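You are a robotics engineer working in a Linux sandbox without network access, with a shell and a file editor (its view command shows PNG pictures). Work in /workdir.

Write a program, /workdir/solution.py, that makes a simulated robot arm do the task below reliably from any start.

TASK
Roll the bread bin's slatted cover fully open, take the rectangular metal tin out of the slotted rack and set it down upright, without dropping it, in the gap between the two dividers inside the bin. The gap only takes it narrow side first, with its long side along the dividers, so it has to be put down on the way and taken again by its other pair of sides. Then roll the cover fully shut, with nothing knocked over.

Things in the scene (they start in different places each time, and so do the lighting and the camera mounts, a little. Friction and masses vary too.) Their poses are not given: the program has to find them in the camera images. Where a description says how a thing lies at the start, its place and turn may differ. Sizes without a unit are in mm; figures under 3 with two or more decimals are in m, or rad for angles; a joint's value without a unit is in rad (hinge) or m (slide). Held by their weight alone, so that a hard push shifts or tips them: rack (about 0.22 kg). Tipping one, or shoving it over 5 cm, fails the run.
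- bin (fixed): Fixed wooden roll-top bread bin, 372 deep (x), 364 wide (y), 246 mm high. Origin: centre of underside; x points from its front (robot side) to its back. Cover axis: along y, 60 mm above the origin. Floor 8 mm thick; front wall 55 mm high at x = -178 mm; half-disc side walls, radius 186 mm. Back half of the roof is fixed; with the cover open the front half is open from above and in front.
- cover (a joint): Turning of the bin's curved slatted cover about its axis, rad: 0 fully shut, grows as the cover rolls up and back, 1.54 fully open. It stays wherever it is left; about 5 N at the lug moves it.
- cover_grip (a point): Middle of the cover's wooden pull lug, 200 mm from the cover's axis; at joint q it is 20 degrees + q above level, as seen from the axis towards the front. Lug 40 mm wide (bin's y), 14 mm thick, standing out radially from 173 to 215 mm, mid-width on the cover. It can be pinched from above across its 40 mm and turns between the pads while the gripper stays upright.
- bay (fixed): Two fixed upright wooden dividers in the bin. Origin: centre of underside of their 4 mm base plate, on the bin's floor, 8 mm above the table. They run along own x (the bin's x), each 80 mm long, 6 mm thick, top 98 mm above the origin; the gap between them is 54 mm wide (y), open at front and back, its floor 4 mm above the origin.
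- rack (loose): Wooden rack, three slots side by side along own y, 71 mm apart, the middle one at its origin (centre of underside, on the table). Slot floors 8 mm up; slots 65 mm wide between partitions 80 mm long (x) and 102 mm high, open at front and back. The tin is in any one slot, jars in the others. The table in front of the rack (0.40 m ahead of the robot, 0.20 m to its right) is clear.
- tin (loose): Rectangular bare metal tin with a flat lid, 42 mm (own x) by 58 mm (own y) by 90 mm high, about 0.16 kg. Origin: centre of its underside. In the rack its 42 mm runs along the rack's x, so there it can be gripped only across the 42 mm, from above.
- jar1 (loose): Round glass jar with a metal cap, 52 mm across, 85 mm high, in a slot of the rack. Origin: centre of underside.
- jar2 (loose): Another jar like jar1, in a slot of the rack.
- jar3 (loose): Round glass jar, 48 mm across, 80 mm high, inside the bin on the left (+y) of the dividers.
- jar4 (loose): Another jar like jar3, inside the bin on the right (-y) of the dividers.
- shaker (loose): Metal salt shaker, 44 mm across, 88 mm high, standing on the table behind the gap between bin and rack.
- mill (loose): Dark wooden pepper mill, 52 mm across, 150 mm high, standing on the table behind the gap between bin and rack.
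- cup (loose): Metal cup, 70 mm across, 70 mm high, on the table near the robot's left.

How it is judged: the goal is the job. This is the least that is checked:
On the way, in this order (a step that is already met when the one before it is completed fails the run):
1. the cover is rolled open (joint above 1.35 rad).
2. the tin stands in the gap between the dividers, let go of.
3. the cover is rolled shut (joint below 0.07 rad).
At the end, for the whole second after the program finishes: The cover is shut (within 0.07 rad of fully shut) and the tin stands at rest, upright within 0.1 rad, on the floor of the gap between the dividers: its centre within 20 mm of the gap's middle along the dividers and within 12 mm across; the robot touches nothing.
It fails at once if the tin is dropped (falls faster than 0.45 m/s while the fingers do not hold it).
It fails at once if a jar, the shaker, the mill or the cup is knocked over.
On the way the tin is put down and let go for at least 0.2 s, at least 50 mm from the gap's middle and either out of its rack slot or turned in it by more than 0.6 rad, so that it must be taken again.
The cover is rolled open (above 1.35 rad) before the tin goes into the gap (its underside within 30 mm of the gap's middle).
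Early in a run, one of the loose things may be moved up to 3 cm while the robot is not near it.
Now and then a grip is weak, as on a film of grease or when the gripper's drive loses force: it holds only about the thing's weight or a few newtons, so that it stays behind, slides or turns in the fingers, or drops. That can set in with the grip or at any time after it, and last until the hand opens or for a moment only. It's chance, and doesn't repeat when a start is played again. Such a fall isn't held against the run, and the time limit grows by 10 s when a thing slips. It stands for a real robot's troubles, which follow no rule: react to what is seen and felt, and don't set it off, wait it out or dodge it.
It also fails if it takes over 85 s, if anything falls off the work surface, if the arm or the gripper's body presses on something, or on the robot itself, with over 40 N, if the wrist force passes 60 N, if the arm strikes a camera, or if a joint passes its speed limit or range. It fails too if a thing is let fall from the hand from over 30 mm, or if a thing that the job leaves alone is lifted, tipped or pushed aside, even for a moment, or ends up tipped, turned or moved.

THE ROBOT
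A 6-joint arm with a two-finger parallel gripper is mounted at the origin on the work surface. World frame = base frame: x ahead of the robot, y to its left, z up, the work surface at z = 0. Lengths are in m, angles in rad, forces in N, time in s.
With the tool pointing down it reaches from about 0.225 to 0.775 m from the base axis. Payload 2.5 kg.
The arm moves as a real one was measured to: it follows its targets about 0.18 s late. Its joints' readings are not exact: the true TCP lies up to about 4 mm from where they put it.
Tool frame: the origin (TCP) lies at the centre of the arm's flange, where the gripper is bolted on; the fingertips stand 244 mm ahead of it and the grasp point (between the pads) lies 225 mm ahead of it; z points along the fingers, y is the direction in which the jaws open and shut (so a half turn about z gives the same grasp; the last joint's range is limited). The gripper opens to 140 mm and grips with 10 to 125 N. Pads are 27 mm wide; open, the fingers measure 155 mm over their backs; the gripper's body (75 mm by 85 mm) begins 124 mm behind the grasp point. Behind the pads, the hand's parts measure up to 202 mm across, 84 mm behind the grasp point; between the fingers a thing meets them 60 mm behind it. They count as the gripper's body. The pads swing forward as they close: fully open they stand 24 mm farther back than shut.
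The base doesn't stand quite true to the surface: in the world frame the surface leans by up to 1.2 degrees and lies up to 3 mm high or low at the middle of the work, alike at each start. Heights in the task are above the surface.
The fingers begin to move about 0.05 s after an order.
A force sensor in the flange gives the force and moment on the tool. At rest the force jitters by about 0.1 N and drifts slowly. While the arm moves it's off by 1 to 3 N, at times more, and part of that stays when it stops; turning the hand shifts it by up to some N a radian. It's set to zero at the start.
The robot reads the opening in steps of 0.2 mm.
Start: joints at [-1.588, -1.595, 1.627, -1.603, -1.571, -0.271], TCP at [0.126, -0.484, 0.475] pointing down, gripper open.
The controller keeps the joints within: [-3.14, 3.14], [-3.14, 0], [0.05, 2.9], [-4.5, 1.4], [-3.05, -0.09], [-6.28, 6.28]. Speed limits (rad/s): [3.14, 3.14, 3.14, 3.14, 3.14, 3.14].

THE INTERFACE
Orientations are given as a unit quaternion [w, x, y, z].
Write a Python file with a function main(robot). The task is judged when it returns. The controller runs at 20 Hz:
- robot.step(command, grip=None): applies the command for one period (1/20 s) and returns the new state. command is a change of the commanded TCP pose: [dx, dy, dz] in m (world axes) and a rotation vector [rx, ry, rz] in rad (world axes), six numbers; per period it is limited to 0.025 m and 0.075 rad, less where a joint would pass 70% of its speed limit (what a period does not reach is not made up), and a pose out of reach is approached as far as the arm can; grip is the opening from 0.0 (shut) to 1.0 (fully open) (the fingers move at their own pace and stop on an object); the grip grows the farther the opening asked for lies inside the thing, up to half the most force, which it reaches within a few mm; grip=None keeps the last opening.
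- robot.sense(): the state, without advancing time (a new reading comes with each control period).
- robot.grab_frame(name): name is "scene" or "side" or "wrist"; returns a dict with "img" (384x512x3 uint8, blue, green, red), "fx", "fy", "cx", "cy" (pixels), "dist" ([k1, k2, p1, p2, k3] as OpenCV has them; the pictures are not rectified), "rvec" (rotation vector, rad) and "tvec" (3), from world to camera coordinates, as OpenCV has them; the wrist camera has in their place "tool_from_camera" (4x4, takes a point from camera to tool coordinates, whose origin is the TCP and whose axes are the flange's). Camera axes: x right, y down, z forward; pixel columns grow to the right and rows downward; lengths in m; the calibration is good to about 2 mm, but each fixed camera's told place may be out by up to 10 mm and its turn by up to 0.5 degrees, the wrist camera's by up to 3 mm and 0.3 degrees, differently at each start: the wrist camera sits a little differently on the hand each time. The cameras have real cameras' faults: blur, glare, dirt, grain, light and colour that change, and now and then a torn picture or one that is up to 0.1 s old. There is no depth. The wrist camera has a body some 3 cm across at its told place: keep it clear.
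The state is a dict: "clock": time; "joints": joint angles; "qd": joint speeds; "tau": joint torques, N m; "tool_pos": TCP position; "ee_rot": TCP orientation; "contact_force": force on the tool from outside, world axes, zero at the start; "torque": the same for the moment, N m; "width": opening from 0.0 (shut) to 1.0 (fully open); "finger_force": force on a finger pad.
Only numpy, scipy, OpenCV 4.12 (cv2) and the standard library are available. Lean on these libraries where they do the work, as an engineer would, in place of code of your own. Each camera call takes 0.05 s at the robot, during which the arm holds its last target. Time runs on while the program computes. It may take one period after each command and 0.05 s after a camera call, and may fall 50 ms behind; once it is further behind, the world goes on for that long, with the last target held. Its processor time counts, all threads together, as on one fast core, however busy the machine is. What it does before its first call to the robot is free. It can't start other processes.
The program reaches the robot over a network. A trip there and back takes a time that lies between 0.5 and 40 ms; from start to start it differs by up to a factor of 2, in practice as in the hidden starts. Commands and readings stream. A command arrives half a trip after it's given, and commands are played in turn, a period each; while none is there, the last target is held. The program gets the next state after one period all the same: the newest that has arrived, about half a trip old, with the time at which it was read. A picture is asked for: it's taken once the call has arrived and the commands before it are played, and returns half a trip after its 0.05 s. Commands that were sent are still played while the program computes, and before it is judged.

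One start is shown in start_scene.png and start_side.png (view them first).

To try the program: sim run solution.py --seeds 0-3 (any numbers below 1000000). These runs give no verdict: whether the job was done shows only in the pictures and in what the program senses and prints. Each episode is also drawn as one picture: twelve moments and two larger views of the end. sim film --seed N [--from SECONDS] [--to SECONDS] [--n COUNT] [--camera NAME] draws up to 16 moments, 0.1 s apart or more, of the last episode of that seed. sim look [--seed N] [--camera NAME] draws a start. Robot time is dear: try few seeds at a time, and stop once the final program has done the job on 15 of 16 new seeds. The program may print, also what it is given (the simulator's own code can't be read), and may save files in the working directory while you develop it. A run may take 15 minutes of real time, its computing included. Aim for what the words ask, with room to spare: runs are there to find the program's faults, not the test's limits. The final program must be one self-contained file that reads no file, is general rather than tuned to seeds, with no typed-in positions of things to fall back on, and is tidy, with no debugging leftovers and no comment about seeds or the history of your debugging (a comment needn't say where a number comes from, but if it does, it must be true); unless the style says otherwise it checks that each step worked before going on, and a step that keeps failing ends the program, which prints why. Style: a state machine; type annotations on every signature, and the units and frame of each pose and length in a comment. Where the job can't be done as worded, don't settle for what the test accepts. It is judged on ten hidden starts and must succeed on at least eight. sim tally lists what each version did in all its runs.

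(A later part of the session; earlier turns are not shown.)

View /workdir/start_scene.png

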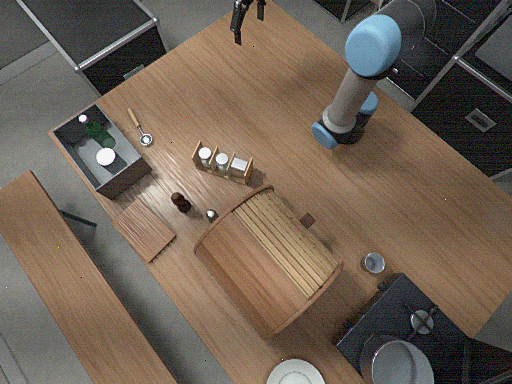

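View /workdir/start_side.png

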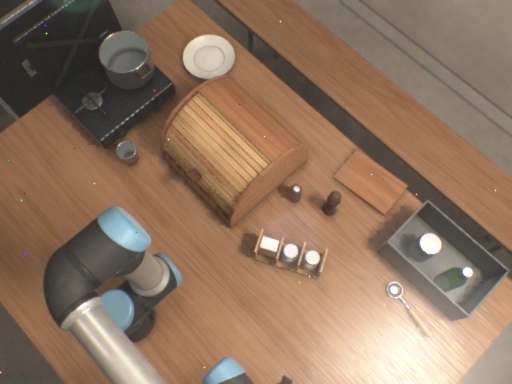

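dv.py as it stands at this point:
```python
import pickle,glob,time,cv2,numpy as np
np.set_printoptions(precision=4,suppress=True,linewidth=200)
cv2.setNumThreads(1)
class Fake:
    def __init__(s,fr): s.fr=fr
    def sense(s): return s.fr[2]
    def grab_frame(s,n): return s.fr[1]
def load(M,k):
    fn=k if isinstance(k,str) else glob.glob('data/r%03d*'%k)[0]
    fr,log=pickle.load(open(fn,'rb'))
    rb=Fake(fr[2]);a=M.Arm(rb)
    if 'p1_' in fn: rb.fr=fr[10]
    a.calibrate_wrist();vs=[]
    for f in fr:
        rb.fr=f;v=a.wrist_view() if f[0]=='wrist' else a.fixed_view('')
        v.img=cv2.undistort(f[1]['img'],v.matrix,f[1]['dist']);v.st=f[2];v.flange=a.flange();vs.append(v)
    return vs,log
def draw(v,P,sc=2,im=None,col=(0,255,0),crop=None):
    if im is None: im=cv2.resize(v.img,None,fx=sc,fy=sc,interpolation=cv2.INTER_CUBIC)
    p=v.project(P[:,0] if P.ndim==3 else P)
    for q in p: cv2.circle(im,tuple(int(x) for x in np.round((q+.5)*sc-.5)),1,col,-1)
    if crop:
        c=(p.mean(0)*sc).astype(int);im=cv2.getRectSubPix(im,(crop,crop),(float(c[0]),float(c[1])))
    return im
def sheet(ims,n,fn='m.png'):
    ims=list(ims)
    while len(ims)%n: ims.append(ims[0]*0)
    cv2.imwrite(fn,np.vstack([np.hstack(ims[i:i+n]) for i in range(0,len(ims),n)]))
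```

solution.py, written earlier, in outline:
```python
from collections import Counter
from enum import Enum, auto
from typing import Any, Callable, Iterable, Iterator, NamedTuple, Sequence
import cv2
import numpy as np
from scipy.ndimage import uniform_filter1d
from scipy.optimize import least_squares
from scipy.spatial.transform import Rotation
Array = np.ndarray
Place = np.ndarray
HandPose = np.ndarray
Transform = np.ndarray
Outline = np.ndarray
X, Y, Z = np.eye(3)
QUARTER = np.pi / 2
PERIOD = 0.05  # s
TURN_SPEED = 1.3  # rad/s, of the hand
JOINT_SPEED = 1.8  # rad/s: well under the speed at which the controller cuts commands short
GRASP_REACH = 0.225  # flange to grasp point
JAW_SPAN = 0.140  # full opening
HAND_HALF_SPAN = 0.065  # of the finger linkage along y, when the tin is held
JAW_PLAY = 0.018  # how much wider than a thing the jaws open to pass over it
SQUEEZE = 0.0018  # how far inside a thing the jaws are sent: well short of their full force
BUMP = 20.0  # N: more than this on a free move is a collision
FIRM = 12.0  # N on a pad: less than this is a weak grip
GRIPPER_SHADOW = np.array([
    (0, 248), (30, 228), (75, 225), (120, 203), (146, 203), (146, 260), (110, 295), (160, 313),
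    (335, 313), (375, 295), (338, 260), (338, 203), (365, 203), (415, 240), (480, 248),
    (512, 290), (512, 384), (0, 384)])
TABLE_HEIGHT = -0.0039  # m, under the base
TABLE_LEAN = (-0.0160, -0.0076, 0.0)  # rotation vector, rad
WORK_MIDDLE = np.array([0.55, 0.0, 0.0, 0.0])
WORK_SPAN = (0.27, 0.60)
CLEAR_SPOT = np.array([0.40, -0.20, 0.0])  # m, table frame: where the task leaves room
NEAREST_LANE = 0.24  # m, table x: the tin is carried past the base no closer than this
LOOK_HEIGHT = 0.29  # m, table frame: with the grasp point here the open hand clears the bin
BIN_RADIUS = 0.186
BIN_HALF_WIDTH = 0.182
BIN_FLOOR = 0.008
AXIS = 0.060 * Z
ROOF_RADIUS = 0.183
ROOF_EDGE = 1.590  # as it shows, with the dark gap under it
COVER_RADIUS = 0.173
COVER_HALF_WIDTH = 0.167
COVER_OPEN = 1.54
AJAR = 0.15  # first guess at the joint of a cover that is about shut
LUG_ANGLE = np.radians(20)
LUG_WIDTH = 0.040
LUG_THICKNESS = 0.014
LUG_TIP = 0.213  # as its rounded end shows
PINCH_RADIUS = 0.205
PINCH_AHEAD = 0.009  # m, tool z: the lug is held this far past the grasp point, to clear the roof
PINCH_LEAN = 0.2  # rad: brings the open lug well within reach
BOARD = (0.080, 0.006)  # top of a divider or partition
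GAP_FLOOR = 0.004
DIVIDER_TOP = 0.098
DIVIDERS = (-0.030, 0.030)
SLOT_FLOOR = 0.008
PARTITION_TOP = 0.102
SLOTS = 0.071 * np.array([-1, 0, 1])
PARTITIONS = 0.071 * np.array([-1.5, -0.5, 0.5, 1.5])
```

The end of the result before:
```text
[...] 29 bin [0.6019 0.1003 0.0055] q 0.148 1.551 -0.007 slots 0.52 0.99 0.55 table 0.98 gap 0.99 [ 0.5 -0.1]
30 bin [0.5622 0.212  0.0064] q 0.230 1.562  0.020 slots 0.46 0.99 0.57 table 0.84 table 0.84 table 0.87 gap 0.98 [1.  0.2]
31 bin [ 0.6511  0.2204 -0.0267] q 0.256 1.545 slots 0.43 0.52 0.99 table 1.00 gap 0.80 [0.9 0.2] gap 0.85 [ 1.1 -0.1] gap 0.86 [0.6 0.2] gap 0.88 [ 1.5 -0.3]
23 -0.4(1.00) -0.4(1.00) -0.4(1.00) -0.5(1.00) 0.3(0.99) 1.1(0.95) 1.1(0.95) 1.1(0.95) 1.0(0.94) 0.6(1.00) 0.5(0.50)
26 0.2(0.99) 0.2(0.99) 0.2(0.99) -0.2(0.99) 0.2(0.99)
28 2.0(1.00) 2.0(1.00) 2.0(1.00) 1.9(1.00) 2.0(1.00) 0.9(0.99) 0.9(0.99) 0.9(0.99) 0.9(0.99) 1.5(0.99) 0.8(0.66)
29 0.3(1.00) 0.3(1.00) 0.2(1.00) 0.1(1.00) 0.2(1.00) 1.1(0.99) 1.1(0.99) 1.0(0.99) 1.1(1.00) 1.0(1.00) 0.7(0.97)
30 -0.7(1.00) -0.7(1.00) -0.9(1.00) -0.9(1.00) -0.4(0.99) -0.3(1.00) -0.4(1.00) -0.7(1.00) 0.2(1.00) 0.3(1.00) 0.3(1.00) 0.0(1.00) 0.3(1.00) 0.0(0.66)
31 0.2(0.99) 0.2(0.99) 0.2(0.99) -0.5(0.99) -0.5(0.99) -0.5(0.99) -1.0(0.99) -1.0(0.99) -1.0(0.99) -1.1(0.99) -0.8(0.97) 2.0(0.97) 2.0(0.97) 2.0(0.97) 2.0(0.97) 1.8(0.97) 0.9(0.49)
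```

```bash
cd /workdir && cat > c3.py <<'EOF'
import solution as M
from solution import *
from dv import *
np.set_printoptions(precision=4)
M.Arm.move=lambda *a,**k:None
class R:
    def __init__(s,fr): s.fr=fr; s.i=0; s.cur=fr[0]
    def sense(s): return s.cur[2]
    def grab_frame(s,n): s.cur=s.fr[s.i]; s.i+=1; assert s.cur[0]==n; return s.cur[1]
_sj=Job.see_joint; got=[]
def sj(s,v): q=_sj(s,v); got.append(q); return q
Job.see_joint=sj
ims=[]
for k in list(range(10,22))+[23,25,26,28,29,30,31]:
    fr,log=pickle.load(open(glob.glob('data/r%03d*'%k)[0],'rb'))
    r=R(fr); j=M.Job(r); j.survey(); j.find_bin(); q=j.joint
    r.i=6; v=j.arm.look(); q2=j.see_joint(v)
    print(k,'see %.3f final %.3f again %.3f'%(got[-2],q,q2))
    if k==15:
        for idx in (5,7):
            r.i=idx; v=j.arm.wrist_view(); v.img=cv2.undistort(fr[idx][1]['img'],v.matrix,fr[idx][1]['dist'])
            for qq in (0.146,0.2):
                ims.append(draw(v,moved(frame_of(j.bin),lug_outline(qq,local(j.bin,v.eye))),sc=4,crop=380))
sheet(ims,4)
EOF
python3 c3.py
```

View /workdir/m.png

```text
10 see 0.262 final 0.273 again 0.263
11 see 0.057 final 0.052 again 0.061
12 see 0.126 final 0.124 again 0.129
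13 see 0.017 final 0.014 again 0.018
14 see 0.066 final 0.064 again 0.067
15 see 0.147 final 0.146 again 0.148
16 see 0.192 final 0.193 again 0.192
17 see 0.141 final 0.138 again 0.143
18 see 0.083 final 0.090 again 0.084
19 see -0.037 final -0.041 again -0.033
20 see 0.094 final 0.089 again 0.094
21 see 0.058 final 0.058 again 0.059
23 see 0.099 final 0.095 again 0.100
25 see 0.024 final 0.030 again 0.019
26 see 0.007 final 0.008 again 0.008
28 see 0.010 final 0.007 again 0.011
29 see 0.130 final 0.148 again 0.130
30 see 0.230 final 0.230 again 0.230
31 see 0.257 final 0.256 again 0.257
```

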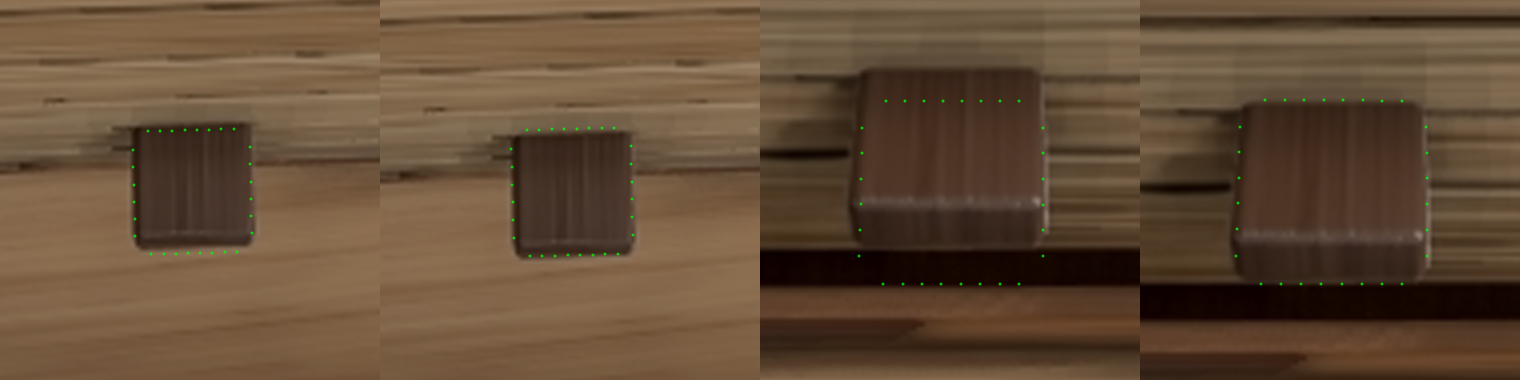

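```bash
cd /workdir && cat > c4.py <<'EOF'
import solution as M
from solution import *
from dv import *
np.set_printoptions(precision=2)
M.Arm.move=lambda *a,**k:None
class R:
    def __init__(s,fr): s.fr=fr; s.i=0; s.cur=fr[0]
    def sense(s): return s.cur[2]
    def grab_frame(s,n): s.cur=s.fr[s.i]; s.i+=1; assert s.cur[0]==n; return s.cur[1]
CH=('warm','pale','hue','light'); SP=(0.001,0.002,0.0035); D=[]
def curve(j,v,c):
    def model(q):
        return moved(frame_of(j.bin), np.concatenate([cross_line(COVER_RADIUS,q,X,16), lug_outline(q, local(j.bin, v.eye))]))
    js=np.arange(max(c-.35,-.09),min(c+.35,1.63),.005)
    return js,np.array([[[v.contrast(ch,m,sp,np.zeros((1,3)))[0] for ch in CH] for sp in SP] for m in map(model,js)])
for k in list(range(10,22))+[23,25,26,28,29,30,31]:
    fr,log=pickle.load(open(glob.glob('data/r%03d*'%k)[0],'rb'))
    r=R(fr); j=M.Job(r); j.survey(); j.find_bin(); q=j.joint if k!=15 else .2
    r.i=7; D.append((k,'start',q,*curve(j,j.arm.wrist_view(),.15)))
    r.i=9; D.append((k,'open',1.54,*curve(j,j.arm.wrist_view(),1.54)))
    if k not in (25,26,31):
        r.i=len(fr)-1; D.append((k,'shut',-.015,*curve(j,j.arm.wrist_view(),0)))
pickle.dump(D,open('lug.pkl','wb'))
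EOF
python3 c4.py; cat > c5.py <<'EOF'
import pickle,numpy as np,itertools
D=pickle.load(open('lug.pkl','rb'))
for sp in ((1,0,0),(0,1,0),(0,0,1),(1,1,1)):
  for w in ((1,1,0,0),(1,0,1,0),(1,1,1,0),(1,0,1,1),(1,1,1,1),(1,0,0,1)):
    o=''
    for kind in ('start','open','shut'):
        e=[];top=[];mg=[]
        for k,n,q,js,S in D:
            if n!=kind: continue
            t=np.einsum('isc,s,c->i',S,np.array(sp)/sum(sp),np.array(w)/sum(w)); b=t.argmax()
            e.append(js[b]-q); top.append(t[b]); mg.append(t[np.abs(js-q)<.025].max()-t[np.abs(js-q)>.04].max())
        o+=' | %s err %.3f..%.3f top %.2f margin %.2f'%(kind,min(e),max(e),min(top),min(mg))
    print(sp,w,o)
EOF
python3 c5.py
```

```text
(1, 0, 0) (1, 1, 0, 0)  | start err -0.050..0.006 top 0.30 margin -0.04 | open err -0.045..0.025 top 0.22 margin -0.05 | shut err -0.025..0.075 top 0.21 margin -0.18
(1, 0, 0) (1, 0, 1, 0)  | start err -0.020..0.008 top 0.30 margin 0.05 | open err -0.015..0.020 top 0.36 margin 0.21 | shut err -0.025..0.080 top 0.26 margin -0.17
(1, 0, 0) (1, 1, 1, 0)  | start err -0.050..0.006 top 0.29 margin -0.00 | open err -0.015..0.020 top 0.25 margin 0.06 | shut err -0.025..0.075 top 0.21 margin -0.15
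(1, 0, 0) (1, 0, 1, 1)  | start err -0.020..0.008 top 0.32 margin 0.01 | open err -0.015..0.020 top 0.32 margin 0.06 | shut err -0.025..0.075 top 0.30 margin -0.19
(1, 0, 0) (1, 1, 1, 1)  | start err -0.050..0.008 top 0.31 margin -0.02 | open err -0.045..0.020 top 0.23 margin -0.02 | shut err -0.025..0.075 top 0.25 margin -0.17
(1, 0, 0) (1, 0, 0, 1)  | start err -0.050..0.008 top 0.36 margin -0.01 | open err -0.045..0.020 top 0.33 margin -0.04 | shut err -0.030..0.045 top 0.29 margin -0.27
(0, 1, 0) (1, 1, 0, 0)  | start err -0.045..0.016 top 0.36 margin -0.08 | open err -0.045..0.050 top 0.23 margin -0.10 | shut err -0.035..0.045 top 0.26 margin -0.15
(0, 1, 0) (1, 0, 1, 0)  | start err -0.045..0.012 top 0.44 margin -0.09 | open err -0.015..0.025 top 0.46 margin 0.23 | shut err -0.025..0.080 top 0.38 margin -0.22
(0, 1, 0) (1, 1, 1, 0)  | start err -0.045..0.016 top 0.39 margin -0.08 | open err -0.010..0.025 top 0.29 margin 0.06 | shut err -0.030..0.070 top 0.29 margin -0.14
(0, 1, 0) (1, 0, 1, 1)  | start err -0.045..0.011 top 0.43 margin -0.07 | open err -0.010..0.025 top 0.38 margin 0.13 | shut err -0.030..0.045 top 0.41 margin -0.22
(0, 1, 0) (1, 1, 1, 1)  | start err -0.045..0.016 top 0.40 margin -0.07 | open err -0.010..0.025 top 0.25 margin 0.00 | shut err -0.035..0.045 top 0.34 margin -0.18
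(0, 1, 0) (1, 0, 0, 1)  | start err -0.045..0.016 top 0.44 margin -0.07 | open err -0.010..0.025 top 0.36 margin 0.01 | shut err -0.035..0.045 top 0.42 margin -0.28
(0, 0, 1) (1, 1, 0, 0)  | start err -0.035..0.026 top 0.36 margin -0.11 | open err -0.060..0.060 top 0.29 margin -0.17 | shut err -0.040..0.050 top 0.27 margin -0.09
(0, 0, 1) (1, 0, 1, 0)  | start err -0.035..0.021 top 0.51 margin -0.11 | open err -0.020..0.030 top 0.50 margin 0.19 | shut err -0.020..0.055 top 0.44 margin -0.20
(0, 0, 1) (1, 1, 1, 0)  | start err -0.035..0.026 top 0.45 margin -0.11 | open err -0.020..0.030 top 0.32 margin 0.01 | shut err -0.025..0.055 top 0.33 margin -0.12
(0, 0, 1) (1, 0, 1, 1)  | start err -0.035..0.030 top 0.48 margin -0.09 | open err -0.025..0.030 top 0.44 margin 0.09 | shut err -0.025..0.050 top 0.44 margin -0.10
(0, 0, 1) (1, 1, 1, 1)  | start err -0.030..0.018 top 0.44 margin -0.09 | open err -0.060..0.030 top 0.29 margin -0.03 | shut err -0.025..0.050 top 0.36 margin -0.07
(0, 0, 1) (1, 0, 0, 1)  | start err -0.030..0.030 top 0.45 margin -0.08 | open err -0.075..0.030 top 0.43 margin -0.02 | shut err -0.030..0.050 top 0.43 margin -0.06
(1, 1, 1) (1, 1, 0, 0)  | start err -0.045..0.009 top 0.34 margin -0.08 | open err -0.045..0.025 top 0.23 margin -0.12 | shut err -0.025..0.045 top 0.24 margin -0.12
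(1, 1, 1) (1, 0, 1, 0)  | start err -0.045..0.011 top 0.42 margin -0.06 | open err -0.015..0.025 top 0.43 margin 0.22 | shut err -0.025..0.075 top 0.36 margin -0.19
(1, 1, 1) (1, 1, 1, 0)  | start err -0.045..0.009 top 0.37 margin -0.07 | open err -0.015..0.025 top 0.28 margin 0.05 | shut err -0.025..0.055 top 0.28 margin -0.11
(1, 1, 1) (1, 0, 1, 1)  | start err -0.035..0.008 top 0.41 margin -0.05 | open err -0.015..0.025 top 0.36 margin 0.10 | shut err -0.030..0.045 top 0.38 margin -0.16
(1, 1, 1) (1, 1, 1, 1)  | start err -0.045..0.008 top 0.38 margin -0.06 | open err -0.045..0.025 top 0.25 margin -0.03 | shut err -0.030..0.045 top 0.31 margin -0.13
(1, 1, 1) (1, 0, 0, 1)  | start err -0.035..0.008 top 0.42 margin -0.05 | open err -0.045..0.020 top 0.34 margin -0.02 | shut err -0.030..0.045 top 0.40 margin -0.20
```

```bash
cd /workdir && cat > c6.py <<'EOF'
import solution as M
from solution import *
from dv import *
np.set_printoptions(precision=2)
M.Arm.move=lambda *a,**k:None
class R:
    def __init__(s,fr): s.fr=fr; s.i=0; s.cur=fr[0]
    def sense(s): return s.cur[2]
    def grab_frame(s,n): s.cur=s.fr[s.i]; s.i+=1; assert s.cur[0]==n; return s.cur[1]
CH=('warm','pale','hue','light'); SP=(0.001,0.002,0.0035); D=[]; ims=[]
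parts=[slice(0,16),slice(16,28),slice(28,36),slice(36,44)]
def curve(j,v,c):
    def model(q):
        return moved(frame_of(j.bin), np.concatenate([cross_line(COVER_RADIUS,q,X,16), lug_outline(q, local(j.bin, v.eye))]))
    js=np.arange(max(c-.35,-.09),min(c+.35,1.63),.005)
    return js,np.array([[[[v.contrast(ch,m[p],sp,np.zeros((1,3)))[0] for p in parts] for ch in CH] for sp in SP] for m in map(model,js)])
for k in list(range(10,22))+[23,25,26,28,29,30,31]:
    fr,log=pickle.load(open(glob.glob('data/r%03d*'%k)[0],'rb'))
    r=R(fr); j=M.Job(r); j.survey(); j.find_bin(); q=j.joint if k!=15 else .2
    for kind,idx,qq,c in (('start',7,q,.15),('open',9,1.54,1.54),('shut',len(fr)-1,-.01,0)):
        if kind=='shut' and k in (25,26,31): continue
        r.i=idx; v=j.arm.wrist_view(); D.append((k,kind,qq,*curve(j,v,c)))
        if kind=='start' or (kind=='shut' and k in (30,29,10,14,23)):
            v.img=cv2.undistort(fr[idx][1]['img'],v.matrix,fr[idx][1]['dist'])
            o=moved(frame_of(j.bin),np.concatenate([cross_line(COVER_RADIUS,qq,X,60)[20:40],lug_outline(qq,local(j.bin,v.eye))]))
            ims.append(cv2.putText(draw(v,o,sc=3,crop=250),'%d %s %.2f'%(k,kind,qq),(3,18),0,.6,(255,255,255),2))
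pickle.dump(D,open('lug.pkl','wb')); sheet(ims,6)
EOF
python3 c6.py; cat > c7.py <<'EOF'
import pickle,numpy as np,itertools
D=pickle.load(open('lug.pkl','rb'))
for pw in ((16,12,8,8),(16,12,0,8),(0,12,8,8),(8,12,8,16),(8,12,4,16),(0,12,0,8)):
 for sp in ((1,0,0),(0,1,0),(0,0,1)):
  for w in ((1,0,1,0),(1,1,1,0),(1,0,1,1)):
    o=''
    for kind in ('start','open','shut'):
        e=[];top=[];mg=[];ks=[]
        for k,n,q,js,S in D:
            if n!=kind: continue
            t=np.einsum('iscp,s,c,p->i',S,np.array(sp)/sum(sp),np.array(w)/sum(w),np.array(pw)/sum(pw)); b=t.argmax()
            e.append(js[b]-q); top.append(t[b]); mg.append(t[np.abs(js-q)<.03].max()-t[np.abs(js-q)>.045].max()); ks.append(k)
        o+=' | %s %.3f..%.3f top %.2f mg %5.2f(%d)'%(kind,min(e),max(e),min(top),min(mg),ks[np.argmin(mg)])
    print(pw,sp,w,o)
EOF
python3 c7.py
```

View /workdir/m.png

```text
(16, 12, 8, 8) (1, 0, 0) (1, 0, 1, 0)  | start -0.020..0.008 top 0.30 mg  0.05(15) | open -0.015..0.020 top 0.36 mg  0.21(25) | shut -0.030..0.075 top 0.26 mg -0.09(30)
(16, 12, 8, 8) (1, 0, 0) (1, 1, 1, 0)  | start -0.050..0.006 top 0.29 mg -0.00(15) | open -0.015..0.020 top 0.25 mg  0.06(25) | shut -0.030..0.070 top 0.21 mg -0.07(30)
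(16, 12, 8, 8) (1, 0, 0) (1, 0, 1, 1)  | start -0.020..0.008 top 0.32 mg  0.01(15) | open -0.015..0.020 top 0.32 mg  0.06(25) | shut -0.030..0.070 top 0.30 mg -0.10(30)
(16, 12, 8, 8) (0, 1, 0) (1, 0, 1, 0)  | start -0.045..0.012 top 0.44 mg -0.09(15) | open -0.015..0.025 top 0.46 mg  0.23(25) | shut -0.030..0.075 top 0.38 mg -0.14(30)
(16, 12, 8, 8) (0, 1, 0) (1, 1, 1, 0)  | start -0.045..0.016 top 0.39 mg -0.07(15) | open -0.010..0.025 top 0.29 mg  0.06(25) | shut -0.035..0.065 top 0.29 mg -0.08(30)
(16, 12, 8, 8) (0, 1, 0) (1, 0, 1, 1)  | start -0.045..0.011 top 0.43 mg -0.06(15) | open -0.010..0.025 top 0.38 mg  0.13(25) | shut -0.035..0.040 top 0.41 mg -0.09(30)
(16, 12, 8, 8) (0, 0, 1) (1, 0, 1, 0)  | start -0.035..0.021 top 0.51 mg -0.02(15) | open -0.020..0.030 top 0.50 mg  0.23(25) | shut -0.025..0.050 top 0.44 mg -0.15(30)
(16, 12, 8, 8) (0, 0, 1) (1, 1, 1, 0)  | start -0.035..0.026 top 0.45 mg  0.04(15) | open -0.020..0.030 top 0.32 mg  0.01(25) | shut -0.030..0.050 top 0.33 mg -0.08(30)
(16, 12, 8, 8) (0, 0, 1) (1, 0, 1, 1)  | start -0.035..0.030 top 0.48 mg  0.06(15) | open -0.025..0.030 top 0.44 mg  0.09(25) | shut -0.030..0.045 top 0.44 mg -0.08(30)
(16, 12, 0, 8) (1, 0, 0) (1, 0, 1, 0)  | start -0.015..0.011 top 0.31 mg  0.10(19) | open -0.015..0.020 top 0.38 mg  0.27(21) | shut -0.030..0.030 top 0.26 mg -0.00(30)
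(16, 12, 0, 8) (1, 0, 0) (1, 1, 1, 0)  | start -0.010..0.011 top 0.29 mg  0.09(14) | open -0.015..0.020 top 0.28 mg  0.16(11) | shut -0.030..0.075 top 0.21 mg -0.02(30)
(16, 12, 0, 8) (1, 0, 0) (1, 0, 1, 1)  | start -0.010..0.011 top 0.31 mg  0.10(19) | open -0.015..0.020 top 0.35 mg  0.21(21) | shut -0.035..0.070 top 0.24 mg -0.04(30)
(16, 12, 0, 8) (0, 1, 0) (1, 0, 1, 0)  | start -0.010..0.016 top 0.44 mg  0.11(19) | open -0.015..0.025 top 0.47 mg  0.31(21) | shut -0.030..0.075 top 0.41 mg -0.05(30)
(16, 12, 0, 8) (0, 1, 0) (1, 1, 1, 0)  | start -0.008..0.016 top 0.41 mg  0.09(25) | open -0.010..0.025 top 0.34 mg  0.19(29) | shut -0.040..0.035 top 0.29 mg -0.03(30)
(16, 12, 0, 8) (0, 1, 0) (1, 0, 1, 1)  | start -0.008..0.016 top 0.41 mg  0.10(19) | open -0.010..0.020 top 0.41 mg  0.26(21) | shut -0.040..0.075 top 0.38 mg -0.05(30)
(16, 12, 0, 8) (0, 0, 1) (1, 0, 1, 0)  | start -0.008..0.021 top 0.52 mg  0.05(19) | open -0.015..0.025 top 0.46 mg  0.26(21) | shut -0.030..0.050 top 0.47 mg -0.06(30)
(16, 12, 0, 8) (0, 0, 1) (1, 1, 1, 0)  | start -0.013..0.026 top 0.44 mg  0.03(29) | open -0.020..0.025 top 0.36 mg  0.10(29) | shut -0.030..0.090 top 0.33 mg -0.04(30)
(16, 12, 0, 8) (0, 0, 1) (1, 0, 1, 1)  | start -0.015..0.021 top 0.46 mg  0.04(19) | open -0.020..0.030 top 0.39 mg  0.22(21) | shut -0.035..0.040 top 0.43 mg -0.01(30)
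(0, 12, 8, 8) (1, 0, 0) (1, 0, 1, 0)  | start -0.060..0.012 top 0.25 mg -0.08(15) | open -0.015..0.015 top 0.27 mg  0.12(30) | shut -0.025..0.035 top 0.24 mg -0.01(30)
(0, 12, 8, 8) (1, 0, 0) (1, 1, 1, 0)  | start -0.060..0.011 top 0.20 mg -0.09(15) | open -0.045..0.005 top 0.17 mg -0.05(25) | shut -0.030..0.030 top 0.17 mg  0.02(29)
(0, 12, 8, 8) (1, 0, 0) (1, 0, 1, 1)  | start -0.060..0.342 top 0.22 mg -0.04(15) | open -0.045..0.085 top 0.23 mg -0.06(25) | shut -0.030..0.035 top 0.24 mg -0.02(30)
(0, 12, 8, 8) (0, 1, 0) (1, 0, 1, 0)  | start -0.050..0.016 top 0.36 mg -0.03(15) | open -0.015..0.005 top 0.36 mg  0.09(30) | shut -0.020..0.045 top 0.36 mg -0.09(30)
(0, 12, 8, 8) (0, 1, 0) (1, 1, 1, 0)  | start -0.055..0.027 top 0.28 mg -0.04(15) | open -0.045..0.050 top 0.22 mg -0.08(25) | shut -0.020..0.035 top 0.23 mg -0.02(30)
(0, 12, 8, 8) (0, 1, 0) (1, 0, 1, 1)  | start -0.265..0.016 top 0.27 mg -0.04(15) | open -0.075..0.085 top 0.30 mg -0.07(21) | shut -0.020..0.040 top 0.34 mg -0.06(30)
(0, 12, 8, 8) (0, 0, 1) (1, 0, 1, 0)  | start -0.035..0.025 top 0.43 mg -0.03(15) | open -0.015..0.045 top 0.43 mg -0.02(25) | shut -0.025..0.050 top 0.44 mg -0.16(30)
(0, 12, 8, 8) (0, 0, 1) (1, 1, 1, 0)  | start -0.035..0.026 top 0.33 mg  0.03(29) | open -0.060..0.060 top 0.27 mg -0.11(25) | shut -0.025..0.135 top 0.28 mg -0.09(30)
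(0, 12, 8, 8) (0, 0, 1) (1, 0, 1, 1)  | start -0.035..0.347 top 0.32 mg -0.01(29) | open -0.075..0.075 top 0.32 mg -0.04(25) | shut -0.030..0.045 top 0.37 mg -0.08(30)
(8, 12, 8, 16) (1, 0, 0) (1, 0, 1, 0)  | start -0.015..0.007 top 0.28 mg  0.02(15) | open -0.015..0.015 top 0.29 mg  0.19(21) | shut -0.030..0.030 top 0.29 mg  0.02(30)
(8, 12, 8, 16) (1, 0, 0) (1, 1, 1, 0)  | start -0.010..0.011 top 0.25 mg  0.01(15) | open -0.015..0.020 top 0.22 mg  0.06(25) | shut -0.030..0.030 top 0.22 mg  0.04(29)
(8, 12, 8, 16) (1, 0, 0) (1, 0, 1, 1)  | start -0.010..0.016 top 0.29 mg  0.05(15) | open -0.015..0.020 top 0.26 mg  0.02(21) | shut -0.030..0.035 top 0.33 mg  0.01(30)
(8, 12, 8, 16) (0, 1, 0) (1, 0, 1, 0)  | start -0.010..0.016 top 0.42 mg  0.03(15) | open -0.015..0.020 top 0.39 mg  0.24(21) | shut -0.025..0.040 top 0.43 mg -0.04(30)
(8, 12, 8, 16) (0, 1, 0) (1, 1, 1, 0)  | start -0.010..0.012 top 0.36 mg  0.05(15) | open -0.010..0.025 top 0.26 mg  0.03(25) | shut -0.025..0.035 top 0.30 mg  0.02(30)
(8, 12, 8, 16) (0, 1, 0) (1, 0, 1, 1)  | start -0.008..0.016 top 0.41 mg  0.08(15) | open -0.010..0.020 top 0.30 mg  0.02(21) | shut -0.025..0.040 top 0.44 mg -0.00(30)
(8, 12, 8, 16) (0, 0, 1) (1, 0, 1, 0)  | start -0.010..0.021 top 0.50 mg  0.08(15) | open -0.015..0.030 top 0.42 mg  0.18(25) | shut -0.020..0.050 top 0.50 mg -0.12(30)
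(8, 12, 8, 16) (0, 0, 1) (1, 1, 1, 0)  | start -0.030..0.021 top 0.44 mg  0.10(29) | open -0.075..0.030 top 0.26 mg -0.04(25) | shut -0.030..0.045 top 0.36 mg -0.07(30)
(8, 12, 8, 16) (0, 0, 1) (1, 0, 1, 1)  | start -0.030..0.030 top 0.46 mg  0.11(19) | open -0.020..0.030 top 0.34 mg  0.06(25) | shut -0.030..0.045 top 0.48 mg -0.05(30)
(8, 12, 4, 16) (1, 0, 0) (1, 0, 1, 0)  | start -0.015..0.011 top 0.29 mg  0.11(29) | open -0.015..0.015 top 0.29 mg  0.20(21) | shut -0.030..0.030 top 0.31 mg  0.07(30)
(8, 12, 4, 16) (1, 0, 0) (1, 1, 1, 0)  | start -0.015..0.011 top 0.25 mg  0.02(29) | open -0.015..0.020 top 0.22 mg  0.07(29) | shut -0.030..0.030 top 0.21 mg  0.02(29)
(8, 12, 4, 16) (1, 0, 0) (1, 0, 1, 1)  | start -0.010..0.016 top 0.27 mg  0.01(29) | open -0.015..0.020 top 0.26 mg  0.04(21) | shut -0.030..0.030 top 0.34 mg  0.04(30)
(8, 12, 4, 16) (0, 1, 0) (1, 0, 1, 0)  | start -0.010..0.016 top 0.45 mg  0.19(15) | open -0.015..0.020 top 0.39 mg  0.25(21) | shut -0.025..0.035 top 0.45 mg -0.00(30)
(8, 12, 4, 16) (0, 1, 0) (1, 1, 1, 0)  | start -0.010..0.016 top 0.36 mg  0.08(29) | open -0.010..0.020 top 0.26 mg  0.05(29) | shut -0.030..0.035 top 0.30 mg  0.04(29)
(8, 12, 4, 16) (0, 1, 0) (1, 0, 1, 1)  | start -0.005..0.016 top 0.39 mg  0.10(29) | open -0.010..0.020 top 0.30 mg  0.04(21) | shut -0.030..0.035 top 0.45 mg  0.04(30)
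(8, 12, 4, 16) (0, 0, 1) (1, 0, 1, 0)  | start -0.008..0.021 top 0.54 mg  0.08(25) | open -0.010..0.025 top 0.41 mg  0.26(21) | shut -0.020..0.050 top 0.52 mg -0.07(30)
(8, 12, 4, 16) (0, 0, 1) (1, 1, 1, 0)  | start -0.013..0.021 top 0.44 mg  0.07(29) | open -0.035..0.030 top 0.26 mg -0.04(29) | shut -0.030..0.045 top 0.36 mg -0.04(30)
(8, 12, 4, 16) (0, 0, 1) (1, 0, 1, 1)  | start -0.015..0.030 top 0.46 mg  0.10(29) | open -0.005..0.030 top 0.35 mg  0.10(21) | shut -0.030..0.045 top 0.49 mg -0.02(30)
(0, 12, 0, 8) (1, 0, 0) (1, 0, 1, 0)  | start -0.020..0.021 top 0.22 mg  0.02(29) | open -0.015..0.015 top 0.24 mg  0.12(21) | shut -0.030..0.030 top 0.27 mg  0.05(15)
(0, 12, 0, 8) (1, 0, 0) (1, 1, 1, 0)  | start -0.015..0.127 top 0.24 mg -0.10(29) | open -0.015..0.015 top 0.14 mg  0.01(21) | shut -0.030..0.150 top 0.20 mg -0.06(29)
(0, 12, 0, 8) (1, 0, 0) (1, 0, 1, 1)  | start -0.015..0.127 top 0.25 mg -0.21(29) | open -0.015..0.085 top 0.20 mg -0.03(21) | shut -0.030..0.150 top 0.26 mg -0.04(29)
(0, 12, 0, 8) (0, 1, 0) (1, 0, 1, 0)  | start -0.015..0.016 top 0.34 mg  0.05(29) | open -0.015..0.015 top 0.34 mg  0.15(21) | shut -0.020..0.030 top 0.42 mg  0.05(30)
(0, 12, 0, 8) (0, 1, 0) (1, 1, 1, 0)  | start -0.010..0.122 top 0.34 mg -0.10(29) | open -0.040..0.020 top 0.19 mg -0.02(29) | shut -0.020..0.145 top 0.29 mg -0.09(29)
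(0, 12, 0, 8) (0, 1, 0) (1, 0, 1, 1)  | start -0.005..0.122 top 0.34 mg -0.18(29) | open -0.010..0.045 top 0.26 mg -0.00(21) | shut -0.025..0.145 top 0.35 mg -0.04(29)
(0, 12, 0, 8) (0, 0, 1) (1, 0, 1, 0)  | start -0.010..0.025 top 0.41 mg  0.01(29) | open -0.010..0.015 top 0.42 mg  0.17(21) | shut -0.015..0.020 top 0.49 mg  0.02(30)
(0, 12, 0, 8) (0, 0, 1) (1, 1, 1, 0)  | start -0.013..0.112 top 0.40 mg -0.12(29) | open -0.035..0.070 top 0.27 mg -0.05(13) | shut -0.015..0.135 top 0.39 mg -0.15(29)
(0, 12, 0, 8) (0, 0, 1) (1, 0, 1, 1)  | start -0.010..0.131 top 0.36 mg -0.16(29) | open -0.005..0.030 top 0.33 mg  0.07(21) | shut -0.025..0.140 top 0.43 mg -0.11(29)
```

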